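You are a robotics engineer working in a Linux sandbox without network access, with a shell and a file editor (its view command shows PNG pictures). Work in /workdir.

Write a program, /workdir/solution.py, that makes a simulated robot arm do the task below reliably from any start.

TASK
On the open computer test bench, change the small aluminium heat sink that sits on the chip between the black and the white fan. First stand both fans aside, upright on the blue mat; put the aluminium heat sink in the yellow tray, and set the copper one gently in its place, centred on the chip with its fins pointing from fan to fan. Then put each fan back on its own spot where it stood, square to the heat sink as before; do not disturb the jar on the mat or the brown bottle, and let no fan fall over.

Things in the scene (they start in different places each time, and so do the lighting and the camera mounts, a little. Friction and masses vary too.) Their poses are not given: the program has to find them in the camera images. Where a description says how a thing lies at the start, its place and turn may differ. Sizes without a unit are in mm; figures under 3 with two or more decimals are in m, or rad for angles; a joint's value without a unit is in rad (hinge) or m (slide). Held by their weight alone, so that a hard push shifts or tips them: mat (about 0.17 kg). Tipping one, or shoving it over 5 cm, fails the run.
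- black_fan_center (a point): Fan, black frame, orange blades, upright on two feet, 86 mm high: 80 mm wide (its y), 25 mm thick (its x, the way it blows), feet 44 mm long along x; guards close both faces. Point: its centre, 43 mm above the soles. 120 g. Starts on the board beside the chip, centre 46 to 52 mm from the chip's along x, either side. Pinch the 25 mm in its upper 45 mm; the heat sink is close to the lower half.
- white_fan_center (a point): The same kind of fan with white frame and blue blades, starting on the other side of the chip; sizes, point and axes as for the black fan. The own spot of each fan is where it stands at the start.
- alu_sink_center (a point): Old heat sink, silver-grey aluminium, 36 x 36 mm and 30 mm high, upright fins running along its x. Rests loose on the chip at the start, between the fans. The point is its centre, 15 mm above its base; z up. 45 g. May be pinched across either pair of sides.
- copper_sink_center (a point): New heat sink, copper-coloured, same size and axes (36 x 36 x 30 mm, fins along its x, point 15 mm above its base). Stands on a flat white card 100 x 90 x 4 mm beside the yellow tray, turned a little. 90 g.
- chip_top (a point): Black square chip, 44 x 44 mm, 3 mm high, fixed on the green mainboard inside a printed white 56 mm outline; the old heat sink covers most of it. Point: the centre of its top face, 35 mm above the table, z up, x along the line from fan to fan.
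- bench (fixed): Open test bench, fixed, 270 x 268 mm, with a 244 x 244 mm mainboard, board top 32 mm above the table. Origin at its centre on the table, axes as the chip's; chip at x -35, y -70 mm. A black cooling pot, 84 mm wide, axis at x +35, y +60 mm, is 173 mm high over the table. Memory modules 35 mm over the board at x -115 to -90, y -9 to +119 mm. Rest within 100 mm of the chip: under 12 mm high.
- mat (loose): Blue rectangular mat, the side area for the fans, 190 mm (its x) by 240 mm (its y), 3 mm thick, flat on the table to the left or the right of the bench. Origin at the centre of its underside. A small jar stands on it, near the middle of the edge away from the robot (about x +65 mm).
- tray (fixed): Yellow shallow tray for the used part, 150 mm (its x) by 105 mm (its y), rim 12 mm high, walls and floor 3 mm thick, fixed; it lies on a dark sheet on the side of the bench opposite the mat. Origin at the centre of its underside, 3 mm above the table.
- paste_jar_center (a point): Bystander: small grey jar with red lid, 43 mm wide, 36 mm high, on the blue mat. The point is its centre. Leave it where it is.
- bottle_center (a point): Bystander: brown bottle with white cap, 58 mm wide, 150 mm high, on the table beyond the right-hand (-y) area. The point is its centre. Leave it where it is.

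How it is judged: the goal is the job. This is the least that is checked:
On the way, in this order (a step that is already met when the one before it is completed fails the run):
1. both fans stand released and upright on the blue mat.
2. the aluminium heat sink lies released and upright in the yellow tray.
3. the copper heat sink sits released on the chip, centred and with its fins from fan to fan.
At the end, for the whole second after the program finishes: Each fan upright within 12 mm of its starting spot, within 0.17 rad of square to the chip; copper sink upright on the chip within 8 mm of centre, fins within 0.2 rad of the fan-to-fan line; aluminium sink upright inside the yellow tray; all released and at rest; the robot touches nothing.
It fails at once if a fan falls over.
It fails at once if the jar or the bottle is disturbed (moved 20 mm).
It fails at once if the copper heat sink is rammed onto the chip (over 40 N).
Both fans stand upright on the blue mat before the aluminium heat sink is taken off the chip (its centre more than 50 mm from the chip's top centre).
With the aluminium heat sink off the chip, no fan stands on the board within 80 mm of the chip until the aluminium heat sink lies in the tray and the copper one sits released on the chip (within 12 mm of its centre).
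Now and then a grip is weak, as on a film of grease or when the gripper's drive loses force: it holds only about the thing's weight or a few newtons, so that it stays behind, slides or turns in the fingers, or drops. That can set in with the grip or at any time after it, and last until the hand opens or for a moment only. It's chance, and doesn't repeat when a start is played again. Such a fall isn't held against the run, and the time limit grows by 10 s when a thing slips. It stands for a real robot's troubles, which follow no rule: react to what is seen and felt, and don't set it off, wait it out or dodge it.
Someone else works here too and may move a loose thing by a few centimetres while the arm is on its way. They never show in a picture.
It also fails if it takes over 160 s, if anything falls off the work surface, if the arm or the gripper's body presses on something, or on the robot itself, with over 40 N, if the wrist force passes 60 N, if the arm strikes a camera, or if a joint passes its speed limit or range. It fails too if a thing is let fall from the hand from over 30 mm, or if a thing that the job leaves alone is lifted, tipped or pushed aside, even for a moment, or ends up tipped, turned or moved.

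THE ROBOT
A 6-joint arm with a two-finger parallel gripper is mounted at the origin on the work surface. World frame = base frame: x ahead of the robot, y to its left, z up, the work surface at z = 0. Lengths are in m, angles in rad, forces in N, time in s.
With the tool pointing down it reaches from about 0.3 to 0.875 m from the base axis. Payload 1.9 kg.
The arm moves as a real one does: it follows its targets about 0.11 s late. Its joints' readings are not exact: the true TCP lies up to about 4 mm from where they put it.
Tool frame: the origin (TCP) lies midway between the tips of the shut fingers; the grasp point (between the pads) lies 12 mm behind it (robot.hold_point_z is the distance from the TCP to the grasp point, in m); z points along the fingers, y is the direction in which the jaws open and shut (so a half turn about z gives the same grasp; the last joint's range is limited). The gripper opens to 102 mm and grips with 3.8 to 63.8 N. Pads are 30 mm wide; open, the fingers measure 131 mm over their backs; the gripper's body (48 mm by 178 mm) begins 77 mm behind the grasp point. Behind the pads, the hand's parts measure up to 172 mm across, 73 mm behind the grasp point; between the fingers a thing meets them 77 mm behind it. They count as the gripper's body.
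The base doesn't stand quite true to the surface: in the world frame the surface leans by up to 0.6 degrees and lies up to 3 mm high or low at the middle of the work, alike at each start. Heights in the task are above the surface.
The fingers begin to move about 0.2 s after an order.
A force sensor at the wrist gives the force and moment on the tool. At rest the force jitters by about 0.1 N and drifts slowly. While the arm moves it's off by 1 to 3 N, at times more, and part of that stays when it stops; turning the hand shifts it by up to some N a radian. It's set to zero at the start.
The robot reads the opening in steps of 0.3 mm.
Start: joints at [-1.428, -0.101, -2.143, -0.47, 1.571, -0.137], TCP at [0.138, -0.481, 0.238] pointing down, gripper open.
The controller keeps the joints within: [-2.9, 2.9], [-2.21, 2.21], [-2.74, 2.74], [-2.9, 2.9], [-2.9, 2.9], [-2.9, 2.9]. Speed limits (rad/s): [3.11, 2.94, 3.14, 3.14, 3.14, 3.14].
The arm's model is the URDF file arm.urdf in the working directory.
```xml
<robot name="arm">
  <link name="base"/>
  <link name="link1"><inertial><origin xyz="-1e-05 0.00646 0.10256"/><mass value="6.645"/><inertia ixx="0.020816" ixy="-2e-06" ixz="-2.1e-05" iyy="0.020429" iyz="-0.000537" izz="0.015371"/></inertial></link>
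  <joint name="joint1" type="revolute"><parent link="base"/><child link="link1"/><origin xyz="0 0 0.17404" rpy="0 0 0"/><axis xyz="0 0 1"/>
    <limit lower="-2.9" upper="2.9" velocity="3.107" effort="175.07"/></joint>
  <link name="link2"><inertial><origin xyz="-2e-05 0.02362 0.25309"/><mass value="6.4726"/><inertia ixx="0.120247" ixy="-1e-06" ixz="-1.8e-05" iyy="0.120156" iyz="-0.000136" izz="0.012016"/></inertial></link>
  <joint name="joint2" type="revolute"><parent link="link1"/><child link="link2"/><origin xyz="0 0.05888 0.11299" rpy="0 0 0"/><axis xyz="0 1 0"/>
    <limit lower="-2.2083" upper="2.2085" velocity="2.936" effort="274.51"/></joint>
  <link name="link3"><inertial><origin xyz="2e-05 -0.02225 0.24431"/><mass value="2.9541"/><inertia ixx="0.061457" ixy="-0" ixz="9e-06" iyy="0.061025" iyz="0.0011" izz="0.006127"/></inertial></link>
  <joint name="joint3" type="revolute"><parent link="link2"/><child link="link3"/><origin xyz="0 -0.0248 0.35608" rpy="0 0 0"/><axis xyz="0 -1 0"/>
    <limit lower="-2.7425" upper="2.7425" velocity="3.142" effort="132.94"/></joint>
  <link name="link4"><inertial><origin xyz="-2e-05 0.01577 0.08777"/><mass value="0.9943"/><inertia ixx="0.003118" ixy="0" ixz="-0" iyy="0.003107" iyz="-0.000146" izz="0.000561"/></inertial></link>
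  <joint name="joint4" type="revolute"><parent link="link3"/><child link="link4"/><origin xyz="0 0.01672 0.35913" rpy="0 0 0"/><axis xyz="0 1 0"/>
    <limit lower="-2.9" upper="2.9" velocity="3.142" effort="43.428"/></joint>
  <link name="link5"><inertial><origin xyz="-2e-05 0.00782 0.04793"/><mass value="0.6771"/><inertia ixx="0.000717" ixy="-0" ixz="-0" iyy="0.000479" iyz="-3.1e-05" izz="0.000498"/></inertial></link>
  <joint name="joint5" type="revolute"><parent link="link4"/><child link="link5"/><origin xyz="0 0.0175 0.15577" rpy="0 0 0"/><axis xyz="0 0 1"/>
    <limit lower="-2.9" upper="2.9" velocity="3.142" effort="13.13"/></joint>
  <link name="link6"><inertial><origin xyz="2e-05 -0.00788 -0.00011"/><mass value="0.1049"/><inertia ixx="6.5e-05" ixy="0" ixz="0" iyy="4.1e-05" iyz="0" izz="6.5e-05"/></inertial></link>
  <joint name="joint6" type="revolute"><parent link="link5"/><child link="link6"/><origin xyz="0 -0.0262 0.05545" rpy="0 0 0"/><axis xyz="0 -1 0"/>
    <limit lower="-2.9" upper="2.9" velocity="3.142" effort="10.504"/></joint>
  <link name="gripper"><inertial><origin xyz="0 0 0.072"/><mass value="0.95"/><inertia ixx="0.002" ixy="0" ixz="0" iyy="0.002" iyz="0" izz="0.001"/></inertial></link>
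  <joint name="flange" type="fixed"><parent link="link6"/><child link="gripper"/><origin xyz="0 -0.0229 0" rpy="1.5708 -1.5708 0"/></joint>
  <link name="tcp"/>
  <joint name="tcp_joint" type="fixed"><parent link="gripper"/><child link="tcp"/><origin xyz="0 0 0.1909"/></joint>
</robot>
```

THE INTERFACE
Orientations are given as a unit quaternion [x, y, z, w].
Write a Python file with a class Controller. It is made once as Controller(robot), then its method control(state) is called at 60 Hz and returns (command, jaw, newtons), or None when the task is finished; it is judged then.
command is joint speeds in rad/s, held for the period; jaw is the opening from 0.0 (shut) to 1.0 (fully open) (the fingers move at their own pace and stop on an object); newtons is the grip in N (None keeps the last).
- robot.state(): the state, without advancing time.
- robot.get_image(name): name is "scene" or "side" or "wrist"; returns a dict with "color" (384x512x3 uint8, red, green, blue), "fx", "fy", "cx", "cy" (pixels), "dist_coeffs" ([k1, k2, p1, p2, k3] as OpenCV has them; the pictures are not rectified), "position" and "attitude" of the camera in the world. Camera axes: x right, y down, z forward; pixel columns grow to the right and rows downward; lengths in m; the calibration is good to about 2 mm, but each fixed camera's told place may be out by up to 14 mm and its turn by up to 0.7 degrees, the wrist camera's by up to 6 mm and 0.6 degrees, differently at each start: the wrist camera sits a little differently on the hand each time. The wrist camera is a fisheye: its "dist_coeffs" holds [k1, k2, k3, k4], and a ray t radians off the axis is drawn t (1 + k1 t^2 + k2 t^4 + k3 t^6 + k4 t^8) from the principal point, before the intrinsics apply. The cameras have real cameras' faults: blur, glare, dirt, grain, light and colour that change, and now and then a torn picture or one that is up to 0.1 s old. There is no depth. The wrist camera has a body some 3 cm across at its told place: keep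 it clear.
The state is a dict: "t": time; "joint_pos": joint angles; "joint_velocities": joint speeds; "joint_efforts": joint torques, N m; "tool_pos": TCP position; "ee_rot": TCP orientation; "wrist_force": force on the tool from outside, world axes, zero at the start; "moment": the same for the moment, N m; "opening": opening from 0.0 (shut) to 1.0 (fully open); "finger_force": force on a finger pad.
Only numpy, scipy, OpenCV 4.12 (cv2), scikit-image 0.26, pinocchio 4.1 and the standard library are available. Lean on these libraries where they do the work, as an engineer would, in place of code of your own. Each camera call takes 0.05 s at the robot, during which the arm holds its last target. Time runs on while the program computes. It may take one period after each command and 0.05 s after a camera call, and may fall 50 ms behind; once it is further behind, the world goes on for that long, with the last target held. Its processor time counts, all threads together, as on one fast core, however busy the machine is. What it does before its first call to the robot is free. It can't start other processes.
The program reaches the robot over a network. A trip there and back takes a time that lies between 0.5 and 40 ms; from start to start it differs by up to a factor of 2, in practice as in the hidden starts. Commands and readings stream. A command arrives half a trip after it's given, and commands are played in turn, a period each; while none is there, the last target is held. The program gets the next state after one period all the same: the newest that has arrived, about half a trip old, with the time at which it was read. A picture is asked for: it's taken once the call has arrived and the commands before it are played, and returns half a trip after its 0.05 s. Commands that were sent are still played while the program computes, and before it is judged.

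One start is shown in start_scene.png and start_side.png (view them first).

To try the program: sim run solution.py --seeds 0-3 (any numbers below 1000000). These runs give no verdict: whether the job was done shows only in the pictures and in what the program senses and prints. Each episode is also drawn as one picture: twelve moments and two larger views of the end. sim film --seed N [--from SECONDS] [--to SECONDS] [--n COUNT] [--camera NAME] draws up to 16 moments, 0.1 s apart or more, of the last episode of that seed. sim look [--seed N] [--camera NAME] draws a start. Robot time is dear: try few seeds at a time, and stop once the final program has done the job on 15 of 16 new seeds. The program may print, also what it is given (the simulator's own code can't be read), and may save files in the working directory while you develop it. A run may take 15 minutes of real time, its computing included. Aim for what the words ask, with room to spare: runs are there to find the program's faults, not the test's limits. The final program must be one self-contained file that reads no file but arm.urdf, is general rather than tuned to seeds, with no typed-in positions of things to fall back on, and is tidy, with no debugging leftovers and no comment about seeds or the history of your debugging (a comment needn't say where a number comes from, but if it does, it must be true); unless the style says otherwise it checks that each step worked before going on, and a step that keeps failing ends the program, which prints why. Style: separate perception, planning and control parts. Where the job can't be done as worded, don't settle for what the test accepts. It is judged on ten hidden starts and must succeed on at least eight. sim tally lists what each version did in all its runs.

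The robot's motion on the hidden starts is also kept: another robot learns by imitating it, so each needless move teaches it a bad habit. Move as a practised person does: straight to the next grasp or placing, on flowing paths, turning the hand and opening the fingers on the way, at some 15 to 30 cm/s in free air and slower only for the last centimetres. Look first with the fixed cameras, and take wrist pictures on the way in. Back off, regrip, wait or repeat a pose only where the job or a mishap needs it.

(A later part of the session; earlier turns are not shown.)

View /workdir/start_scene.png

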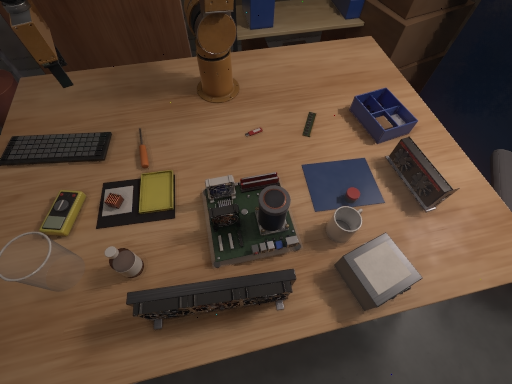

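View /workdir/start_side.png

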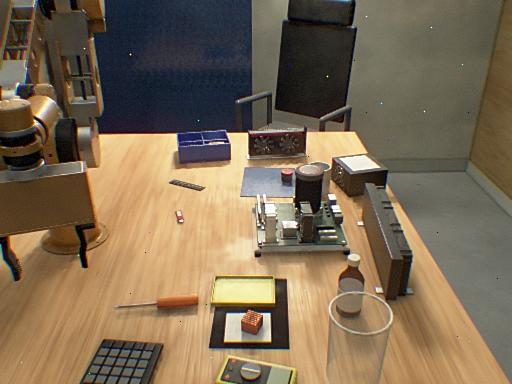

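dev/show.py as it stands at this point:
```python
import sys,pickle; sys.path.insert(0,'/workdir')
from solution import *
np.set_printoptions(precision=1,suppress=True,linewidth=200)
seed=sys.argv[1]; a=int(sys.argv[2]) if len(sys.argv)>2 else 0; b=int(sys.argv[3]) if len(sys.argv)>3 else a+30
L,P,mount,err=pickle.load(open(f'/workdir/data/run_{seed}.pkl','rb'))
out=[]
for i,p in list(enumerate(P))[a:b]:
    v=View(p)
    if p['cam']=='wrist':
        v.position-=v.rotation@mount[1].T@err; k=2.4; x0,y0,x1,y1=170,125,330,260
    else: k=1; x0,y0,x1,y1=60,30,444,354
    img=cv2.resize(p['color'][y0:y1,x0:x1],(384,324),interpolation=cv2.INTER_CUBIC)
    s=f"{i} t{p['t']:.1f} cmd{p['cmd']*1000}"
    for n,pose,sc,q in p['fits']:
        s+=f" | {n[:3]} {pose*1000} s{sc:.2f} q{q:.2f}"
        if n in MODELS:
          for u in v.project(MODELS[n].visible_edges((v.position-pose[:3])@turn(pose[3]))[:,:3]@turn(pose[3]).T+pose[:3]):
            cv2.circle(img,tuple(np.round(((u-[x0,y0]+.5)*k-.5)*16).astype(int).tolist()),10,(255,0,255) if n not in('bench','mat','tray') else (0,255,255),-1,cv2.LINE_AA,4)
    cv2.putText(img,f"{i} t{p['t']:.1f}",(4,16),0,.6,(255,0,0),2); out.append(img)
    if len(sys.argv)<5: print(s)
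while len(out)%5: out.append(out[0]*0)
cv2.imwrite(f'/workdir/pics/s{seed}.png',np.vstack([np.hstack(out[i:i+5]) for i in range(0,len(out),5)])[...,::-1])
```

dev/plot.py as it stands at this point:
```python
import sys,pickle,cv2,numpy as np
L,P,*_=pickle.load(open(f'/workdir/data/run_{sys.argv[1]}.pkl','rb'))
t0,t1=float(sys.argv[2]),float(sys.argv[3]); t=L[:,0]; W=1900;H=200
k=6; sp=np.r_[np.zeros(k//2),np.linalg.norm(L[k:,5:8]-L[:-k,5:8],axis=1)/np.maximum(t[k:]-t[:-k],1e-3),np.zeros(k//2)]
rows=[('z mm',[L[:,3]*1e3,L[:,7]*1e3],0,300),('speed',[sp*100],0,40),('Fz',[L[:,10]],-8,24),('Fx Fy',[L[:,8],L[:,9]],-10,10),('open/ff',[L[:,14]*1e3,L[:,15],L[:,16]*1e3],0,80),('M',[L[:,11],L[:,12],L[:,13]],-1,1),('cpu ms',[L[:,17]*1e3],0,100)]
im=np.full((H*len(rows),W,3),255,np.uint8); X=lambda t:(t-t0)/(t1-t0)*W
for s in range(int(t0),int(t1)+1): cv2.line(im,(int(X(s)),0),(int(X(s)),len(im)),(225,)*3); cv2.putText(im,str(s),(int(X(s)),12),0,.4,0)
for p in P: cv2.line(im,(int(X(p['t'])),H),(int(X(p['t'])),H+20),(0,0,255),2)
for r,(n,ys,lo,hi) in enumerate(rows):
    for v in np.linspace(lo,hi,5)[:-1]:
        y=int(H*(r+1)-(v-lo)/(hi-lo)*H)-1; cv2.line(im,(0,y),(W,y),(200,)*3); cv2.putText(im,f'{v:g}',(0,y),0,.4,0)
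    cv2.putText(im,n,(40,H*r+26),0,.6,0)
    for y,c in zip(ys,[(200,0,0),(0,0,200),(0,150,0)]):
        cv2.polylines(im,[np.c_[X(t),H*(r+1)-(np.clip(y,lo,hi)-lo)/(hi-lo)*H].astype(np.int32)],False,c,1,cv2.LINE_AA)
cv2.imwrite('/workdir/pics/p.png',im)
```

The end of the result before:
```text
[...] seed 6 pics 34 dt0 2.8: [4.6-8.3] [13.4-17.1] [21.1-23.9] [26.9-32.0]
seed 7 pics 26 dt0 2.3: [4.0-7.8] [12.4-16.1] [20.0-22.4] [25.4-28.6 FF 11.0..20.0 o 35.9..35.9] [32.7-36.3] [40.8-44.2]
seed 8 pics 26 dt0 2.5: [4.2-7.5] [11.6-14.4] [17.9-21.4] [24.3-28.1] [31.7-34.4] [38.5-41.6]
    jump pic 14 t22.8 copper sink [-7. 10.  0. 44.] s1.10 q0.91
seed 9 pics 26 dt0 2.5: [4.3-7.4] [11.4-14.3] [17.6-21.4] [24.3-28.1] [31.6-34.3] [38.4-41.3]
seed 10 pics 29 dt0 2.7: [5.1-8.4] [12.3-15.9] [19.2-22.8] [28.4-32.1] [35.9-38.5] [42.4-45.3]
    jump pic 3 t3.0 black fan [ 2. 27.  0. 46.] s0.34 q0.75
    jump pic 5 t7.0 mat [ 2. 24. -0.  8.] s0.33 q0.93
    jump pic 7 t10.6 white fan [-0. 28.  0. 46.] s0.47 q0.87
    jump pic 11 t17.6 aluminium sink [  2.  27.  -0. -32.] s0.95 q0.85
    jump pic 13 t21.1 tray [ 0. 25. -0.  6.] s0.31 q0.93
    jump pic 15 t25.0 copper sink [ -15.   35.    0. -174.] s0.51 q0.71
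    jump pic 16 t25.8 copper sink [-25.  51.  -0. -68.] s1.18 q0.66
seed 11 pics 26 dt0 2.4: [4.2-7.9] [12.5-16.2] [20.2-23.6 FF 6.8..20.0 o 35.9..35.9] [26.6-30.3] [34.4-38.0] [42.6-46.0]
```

```bash
cd /workdir; python dev/show.py 6 13 28; python dev/show.py 10 0 20; python dev/show.py 11 10 20;  python dev/plot.py 11 19 32
```

View /workdir/pics/s6.png

View /workdir/pics/s10.png

View /workdir/pics/s11.png

View /workdir/pics/p.png

```text
13 t22.4 cmd[  489.8  -158.8    82.4 -1620.8] | tra [ 491.6 -168.8    4.1  -60.9] s0.58 q1.00
14 t24.6 cmd[  481.6  -168.1    62.7 -1631.7] | alu [ 482.2 -170.     9.7  -65.7] s1.02 q0.89
15 t25.3 cmd[  469.4  -260.6   114.6 -1998.9] | cop [ 460.4 -292.1   10.7 -529.9] s0.94 q0.90
16 t25.6 cmd[  462.7  -290.3    84.5 -2102.5] | cop [ 458.  -296.    10.7 1060.7] s1.10 q0.74
17 t30.5 cmd[  611.4   -17.    112.6 -6242.4]
18 t32.7 cmd[  613.5   -13.2    92.1 -6299.5] | ben [649.6  55.5   2.7 -21.1] s0.44 q0.72 | cop [  607.2   -12.6    39.2 -9451.8] s1.00 q0.87
19 t33.2 cmd[  613.5   -13.2   129.  -6299.5] | ben [649.4  55.6   2.9 -21.7] s0.50 q0.75 | cop [  606.8   -13.8    39.2 -9451.7] s1.10 q0.94
20 t33.2 cmd[  613.5   -13.2   129.  -6299.5] | ben [649.2  55.6   3.  -21.1] s0.50 q0.73 | cop [  607.    -13.8    39.2 -9440.5] s1.16 q0.89
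21 t33.7 cmd[  613.5   -13.2   129.2 -6299.5] | ben [649.3  55.7   2.6 -21.5] s0.50 q0.74 | cop [  607.3   -12.6    39.2 -9458.2] s1.07 q0.91
22 t33.7 cmd[  613.5   -13.2   129.2 -6299.5] | ben [649.4  55.7   2.7 -21.5] s0.50 q0.71 | cop [  607.1   -12.7    39.2 -9443.8] s1.15 q0.91
23 t36.5 cmd[  607.1   -12.7   112.6 -3164.3] | ben [650.5  54.1   3.4 -28.6] s0.38 q0.87 | cop [  606.5   -10.8    39.2 -9447.3] s1.16 q0.78
24 t40.8 cmd[  606.5   -10.8   119.  -3164.1] | ben [650.6  54.1   3.2 -31.1] s0.35 q0.94 | cop [  606.5   -11.     39.2 -9509.7] s1.16 q0.55
25 t40.8 cmd[  606.5   -10.8   119.  -3164.1] | ben [650.6  54.1   3.1 -30.5] s0.34 q0.92 | cop [  606.6   -13.2    39.2 -9475.6] s1.16 q0.59
26 t42.4 cmd[  606.6   -13.2   113.6 -1626.2] | ben [650.5  54.1   3.3 -29. ] s0.40 q0.88 | cop [  607.8   -12.6    39.2 -9428.2] s1.14 q0.84
27 t46.6 cmd[  607.8   -12.6   119.  -1574.3] | ben [650.7  54.2   3.4 -30.2] s0.37 q0.88 | cop [  608.4   -12.8    39.2 -9402.8] s1.13 q0.71
0 t0.0 cmd[  138.1  -480.4   238.1 -1291. ] | ben [647.4  43.3  -0.  -99.3] s0.49 q0.71 | mat [ 560.7 -269.7   -0.    -1.3] s0.88 q0.97 | mat [409.3 361.7   0.  -22.6] s0.24 q0.83 | tra [398.1 300.6   0.   -2.3] s0.84 q0.97 | car [405.2 423.7   0.  -50.9] s0.88 q1.00 | cop [ 424.7  402.3    7.  -744. ] s1.03 q0.74 | bot [ 713.7 -279.6   -0.     0. ] s0.57 q0.67 | mug [692.9 326.3   0.    0. ] s0.84 q0.96
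1 t0.0 cmd[  138.1  -480.4   238.1 -1291. ] | fin [  140.1  -475.8   233.4 -1291.6] s0.96 q1.00
2 t2.7 cmd[  536.9   -40.    199.2 -1652.1] | ben [ 643.7    6.1    4.9 -108.4] s0.29 q0.57 | bla [ 550.7  -28.8   36.9 -123.4] s0.12 q0.65
3 t3.0 cmd[  553.9   -26.9   165.2 -1676.3] | ben [ 644.3    6.2    4.7 -114.6] s0.26 q0.50 | bla [554.1 -27.1  36.9 -62.4] s0.34 q0.75
4 t3.7 cmd[  554.1   -27.3   137.9 -1633.2] | ben [ 644.6    6.3    4.9 -119.5] s0.26 q0.40 | bla [554.2 -27.9  36.9 -59.1] s0.52 q0.77
5 t7.0 cmd[  527.8  -351.2   120.6 -1574. ] | mat [ 558.7 -282.7    4.9    6.8] s0.33 q0.93
6 t9.2 cmd[  529.1  -337.9   117.9 -1564. ] | bla [ 528.3 -341.3    9.     5.8] s0.76 q0.73
7 t10.6 cmd[  638.1   -92.    203.4 -1667.8] | ben [ 643.7    5.3    5.4 -107.7] s0.19 q0.42 | whi [649.9 -37.2  36.9 -62.5] s0.47 q0.87
8 t10.9 cmd[  649.8   -56.6   167.4 -1649.7] | ben [ 644.7    6.2    4.4 -114.9] s0.28 q0.59 | whi [650.2 -36.6  36.9 -72.5] s0.85 q0.99
9 t14.5 cmd[  534.   -219.1   121.7 -1567.7] | mat [ 559.5 -281.5    6.     3.6] s0.48 q0.90
10 t16.7 cmd[  529.3  -226.6   116.7 -1567.2] | whi [ 529.  -226.9    7.8    9.1] s0.70 q0.79
11 t17.6 cmd[  590.7   -84.3   151.1 -1662.7] | ben [ 643.6    5.7    4.7 -112.4] s0.25 q0.41 | alu [ 602.9  -33.    39.9 -140.6] s0.95 q0.85
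12 t18.0 cmd[  602.2   -52.8   114.8 -1698.4] | ben [ 644.3    6.     4.1 -111.1] s0.29 q0.56 | alu [ 603.3  -31.4   39.9 -132.8] s1.20 q1.00
13 t21.1 cmd[  390.9   254.6    84.3 -1577. ] | tra [394.7 287.9   4.9   3.5] s0.31 q0.93
14 t23.5 cmd[  384.7   287.9    61.8 -1567.3] | alu [385.2 294.5   8.9   8.7] s1.07 q0.60
15 t25.0 cmd[408.5 338.5 112.5   3.2] | cop [ 405.7  399.9    9.9 -918.1] s0.51 q0.71
16 t25.8 cmd[420.9 365.   84.6 822.5] | cop [ 396.2  416.2    9.9 -811.6] s1.18 q0.66
17 t26.7 cmd[396.2 416.1  54.9 759.2] | cop [402.1 420.4   9.9 697.4] s1.10 q0.58
18 t27.2 cmd[402.1 420.4  54.9 697.4] | cop [402.7 421.1   9.9 727.8] s1.14 q0.64
19 t30.9 cmd[598.9 -52.8 112.7 -99.3]
10 t18.6 cmd[  519.5   -16.5   162.7 -1692.9] | ben [ 566.8   20.3    2.  -126.1] s0.45 q0.75 | alu [ 525.9  -45.1   37.5 -148. ] s1.31 q0.79
11 t19.0 cmd[  525.    -44.5   113.1 -1714.6] | ben [ 567.4   20.8    2.7 -126.4] s0.42 q0.84 | alu [ 526.7  -44.3   37.5 -131. ] s1.22 q0.85
12 t21.3 cmd[  516.8  -204.5    81.  -1554.7] | tra [ 528.5 -219.4    2.5   25.3] s0.62 q0.98
13 t24.3 cmd[  518.5  -219.6    51.8 -1545.5] | alu [ 519.4 -211.4   -1.1    9.2] s1.00 q0.58
14 t25.0 cmd[  521.7  -317.    103.9 -1739.4] | cop [ 523.6 -347.2   -0.1 -300. ] s1.26 q0.91
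15 t25.3 cmd[  523.1  -345.3    75.5 -1826.7] | cop [ 524.7 -345.    -0.1 -294.2] s1.30 q0.91
16 t28.2 cmd[  523.3   -55.2   109.5 -1703.3]
17 t31.0 cmd[  523.2   -44.3    80.2 -1697.2] | ben [ 568.1   20.7    2.5 -123.2] s0.39 q0.89 | cop [ 524.4  -40.    27.3 -119.9] s1.21 q0.91
18 t32.6 cmd[  488.6   255.8   170.7 -1600.3] | whi [484.2 285.1   4.6 -20.8] s0.86 q0.91
19 t33.0 cmd[  484.5   284.8   134.7 -1591.5] | whi [484.7 285.4   4.6 -17.3] s0.90 q0.89
```

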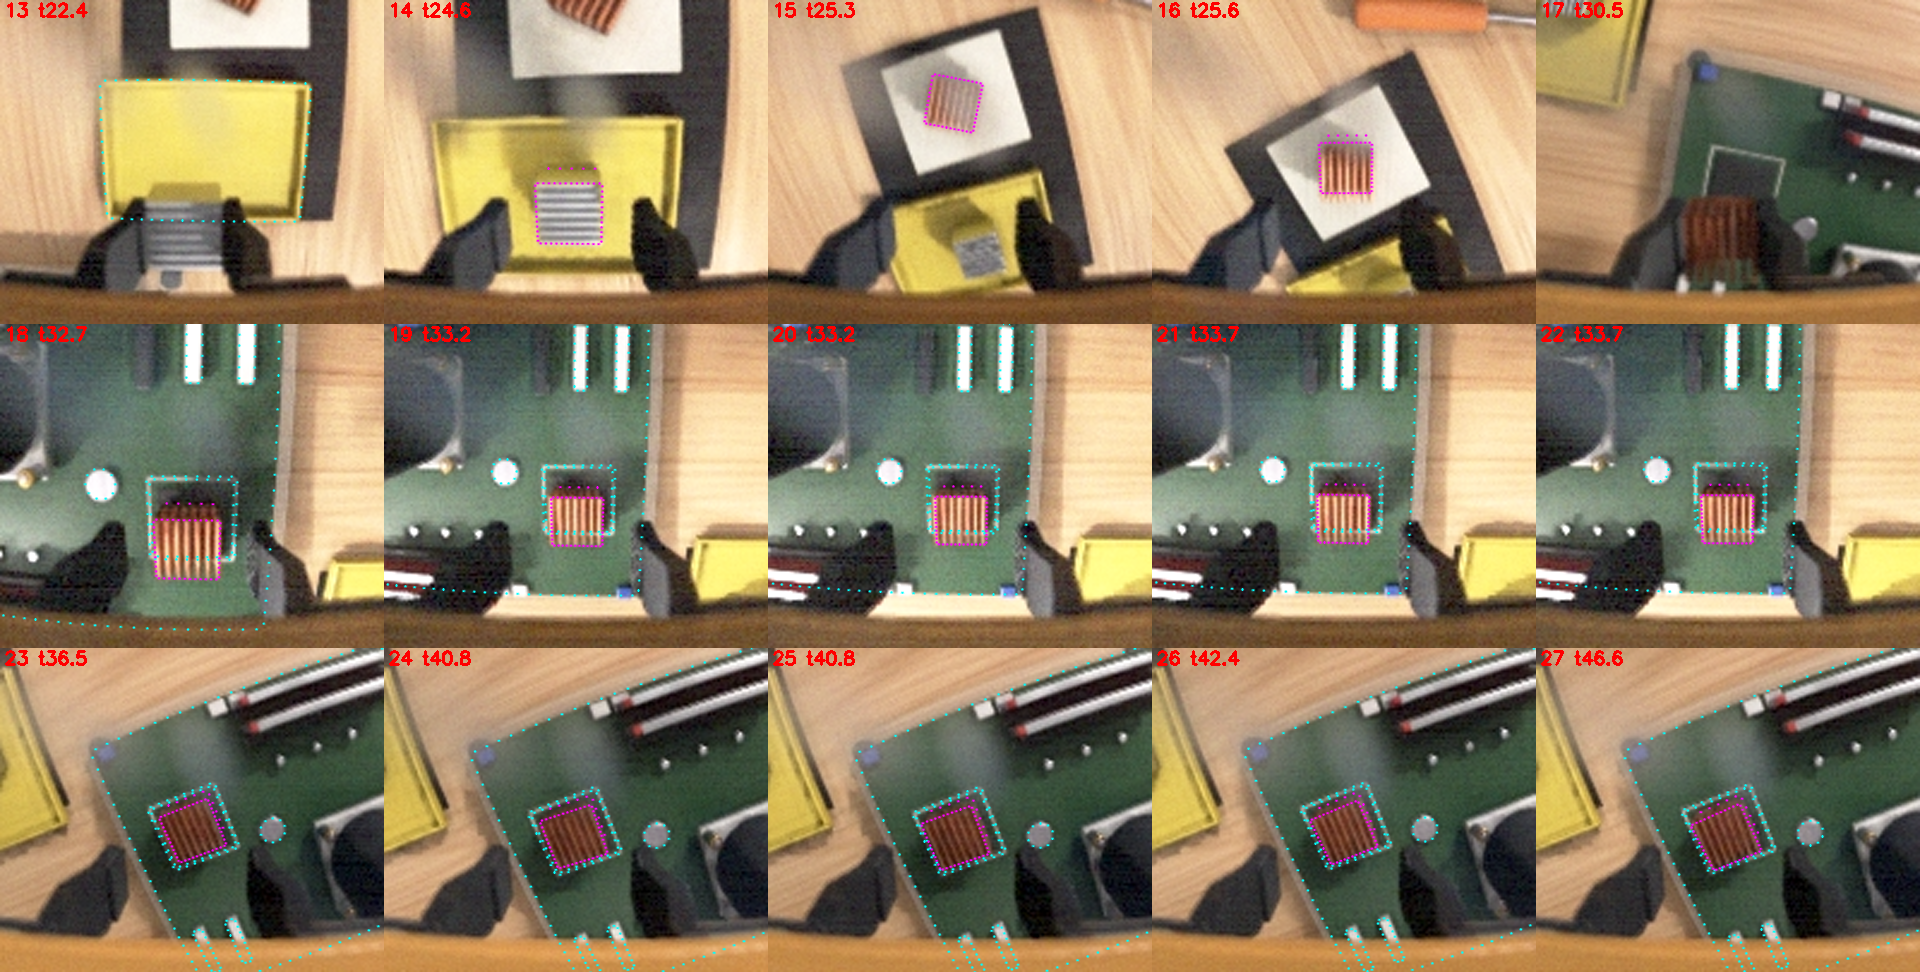

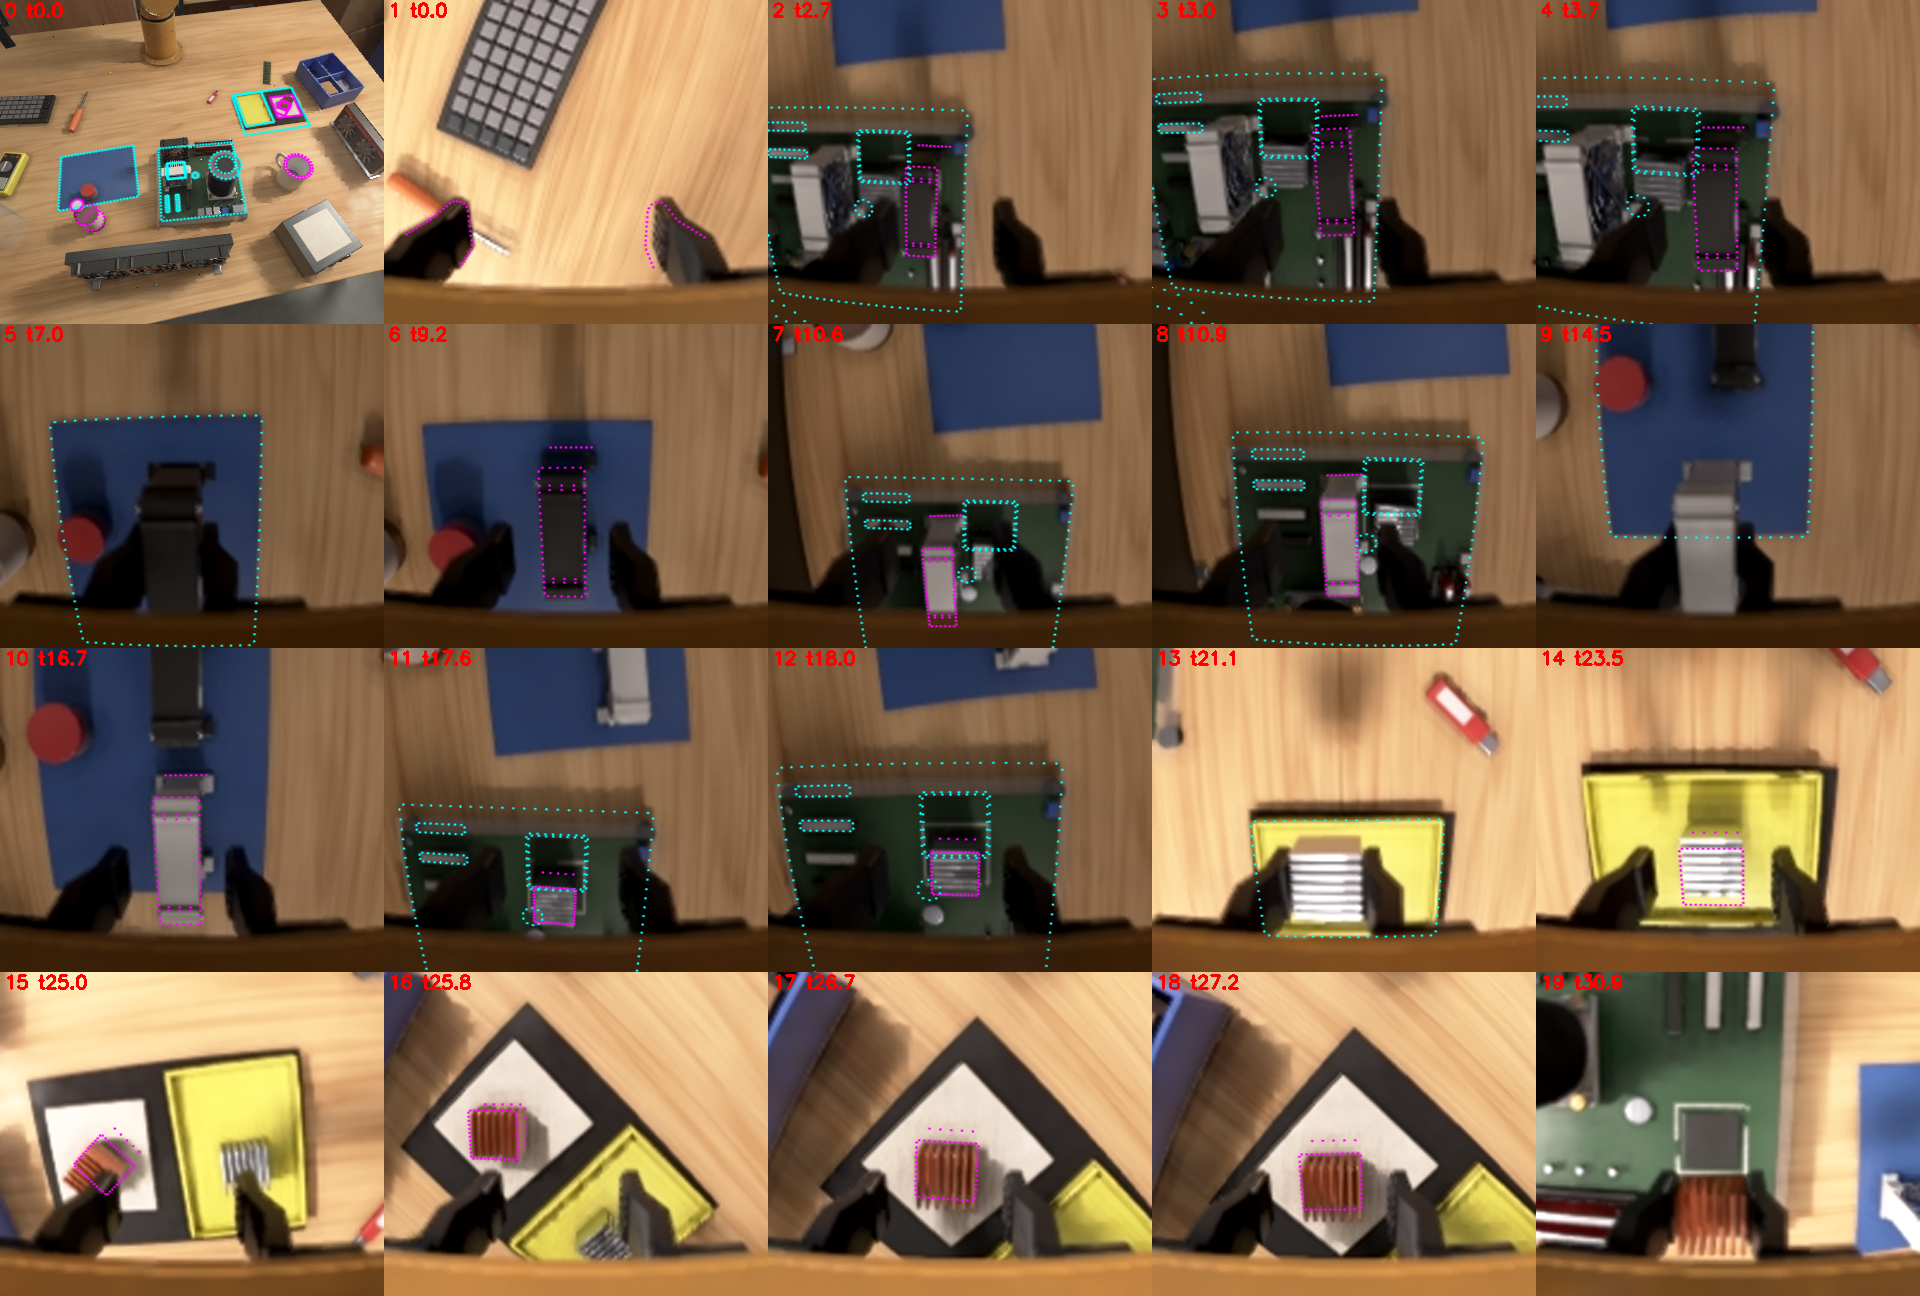

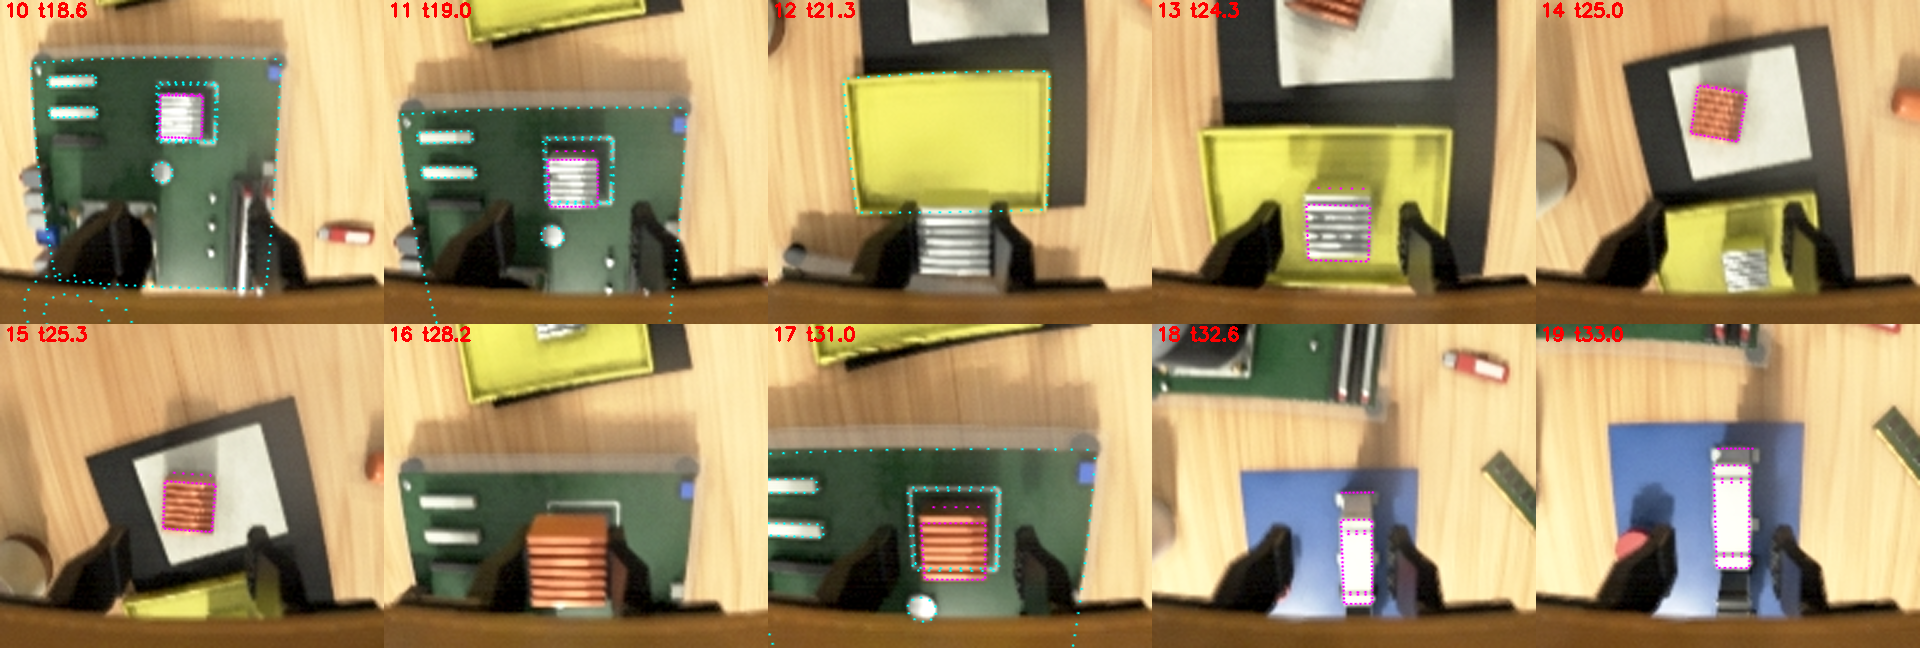

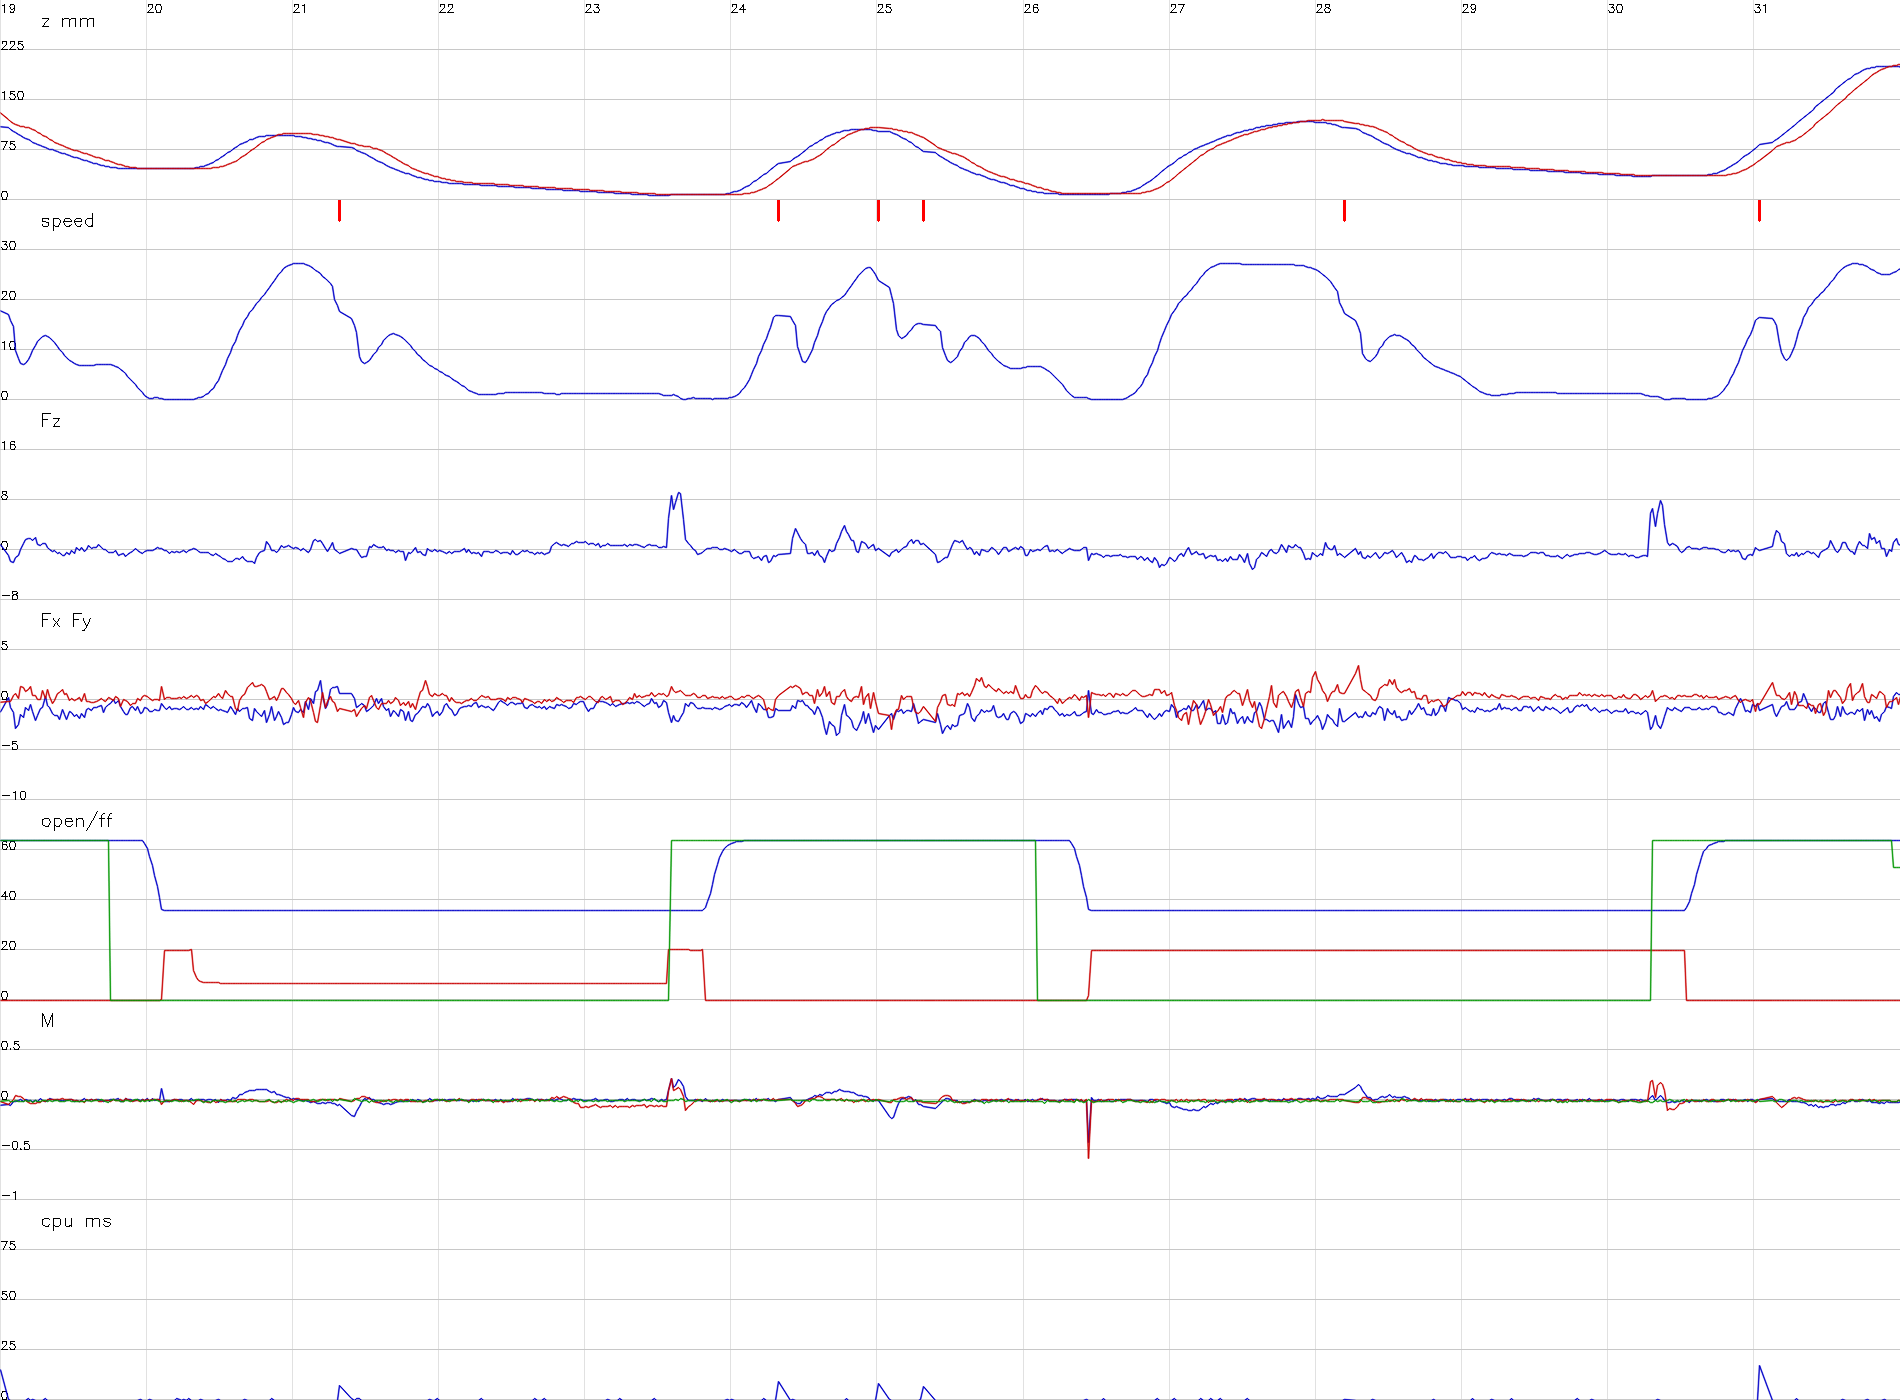

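```bash
cd /workdir; python dev/plot.py 5 23.5 29; cp pics/p.png pics/p5.png; python dev/plot.py 7 24.5 30; python -c "
import cv2,numpy as np
a,b=[cv2.imread(f'pics/{n}.png')[[*range(0,600),*range(800,1000)]] for n in('p5','p')];cv2.imwrite('pics/p.png',np.vstack([a,b]))"
```

View /workdir/pics/p.png

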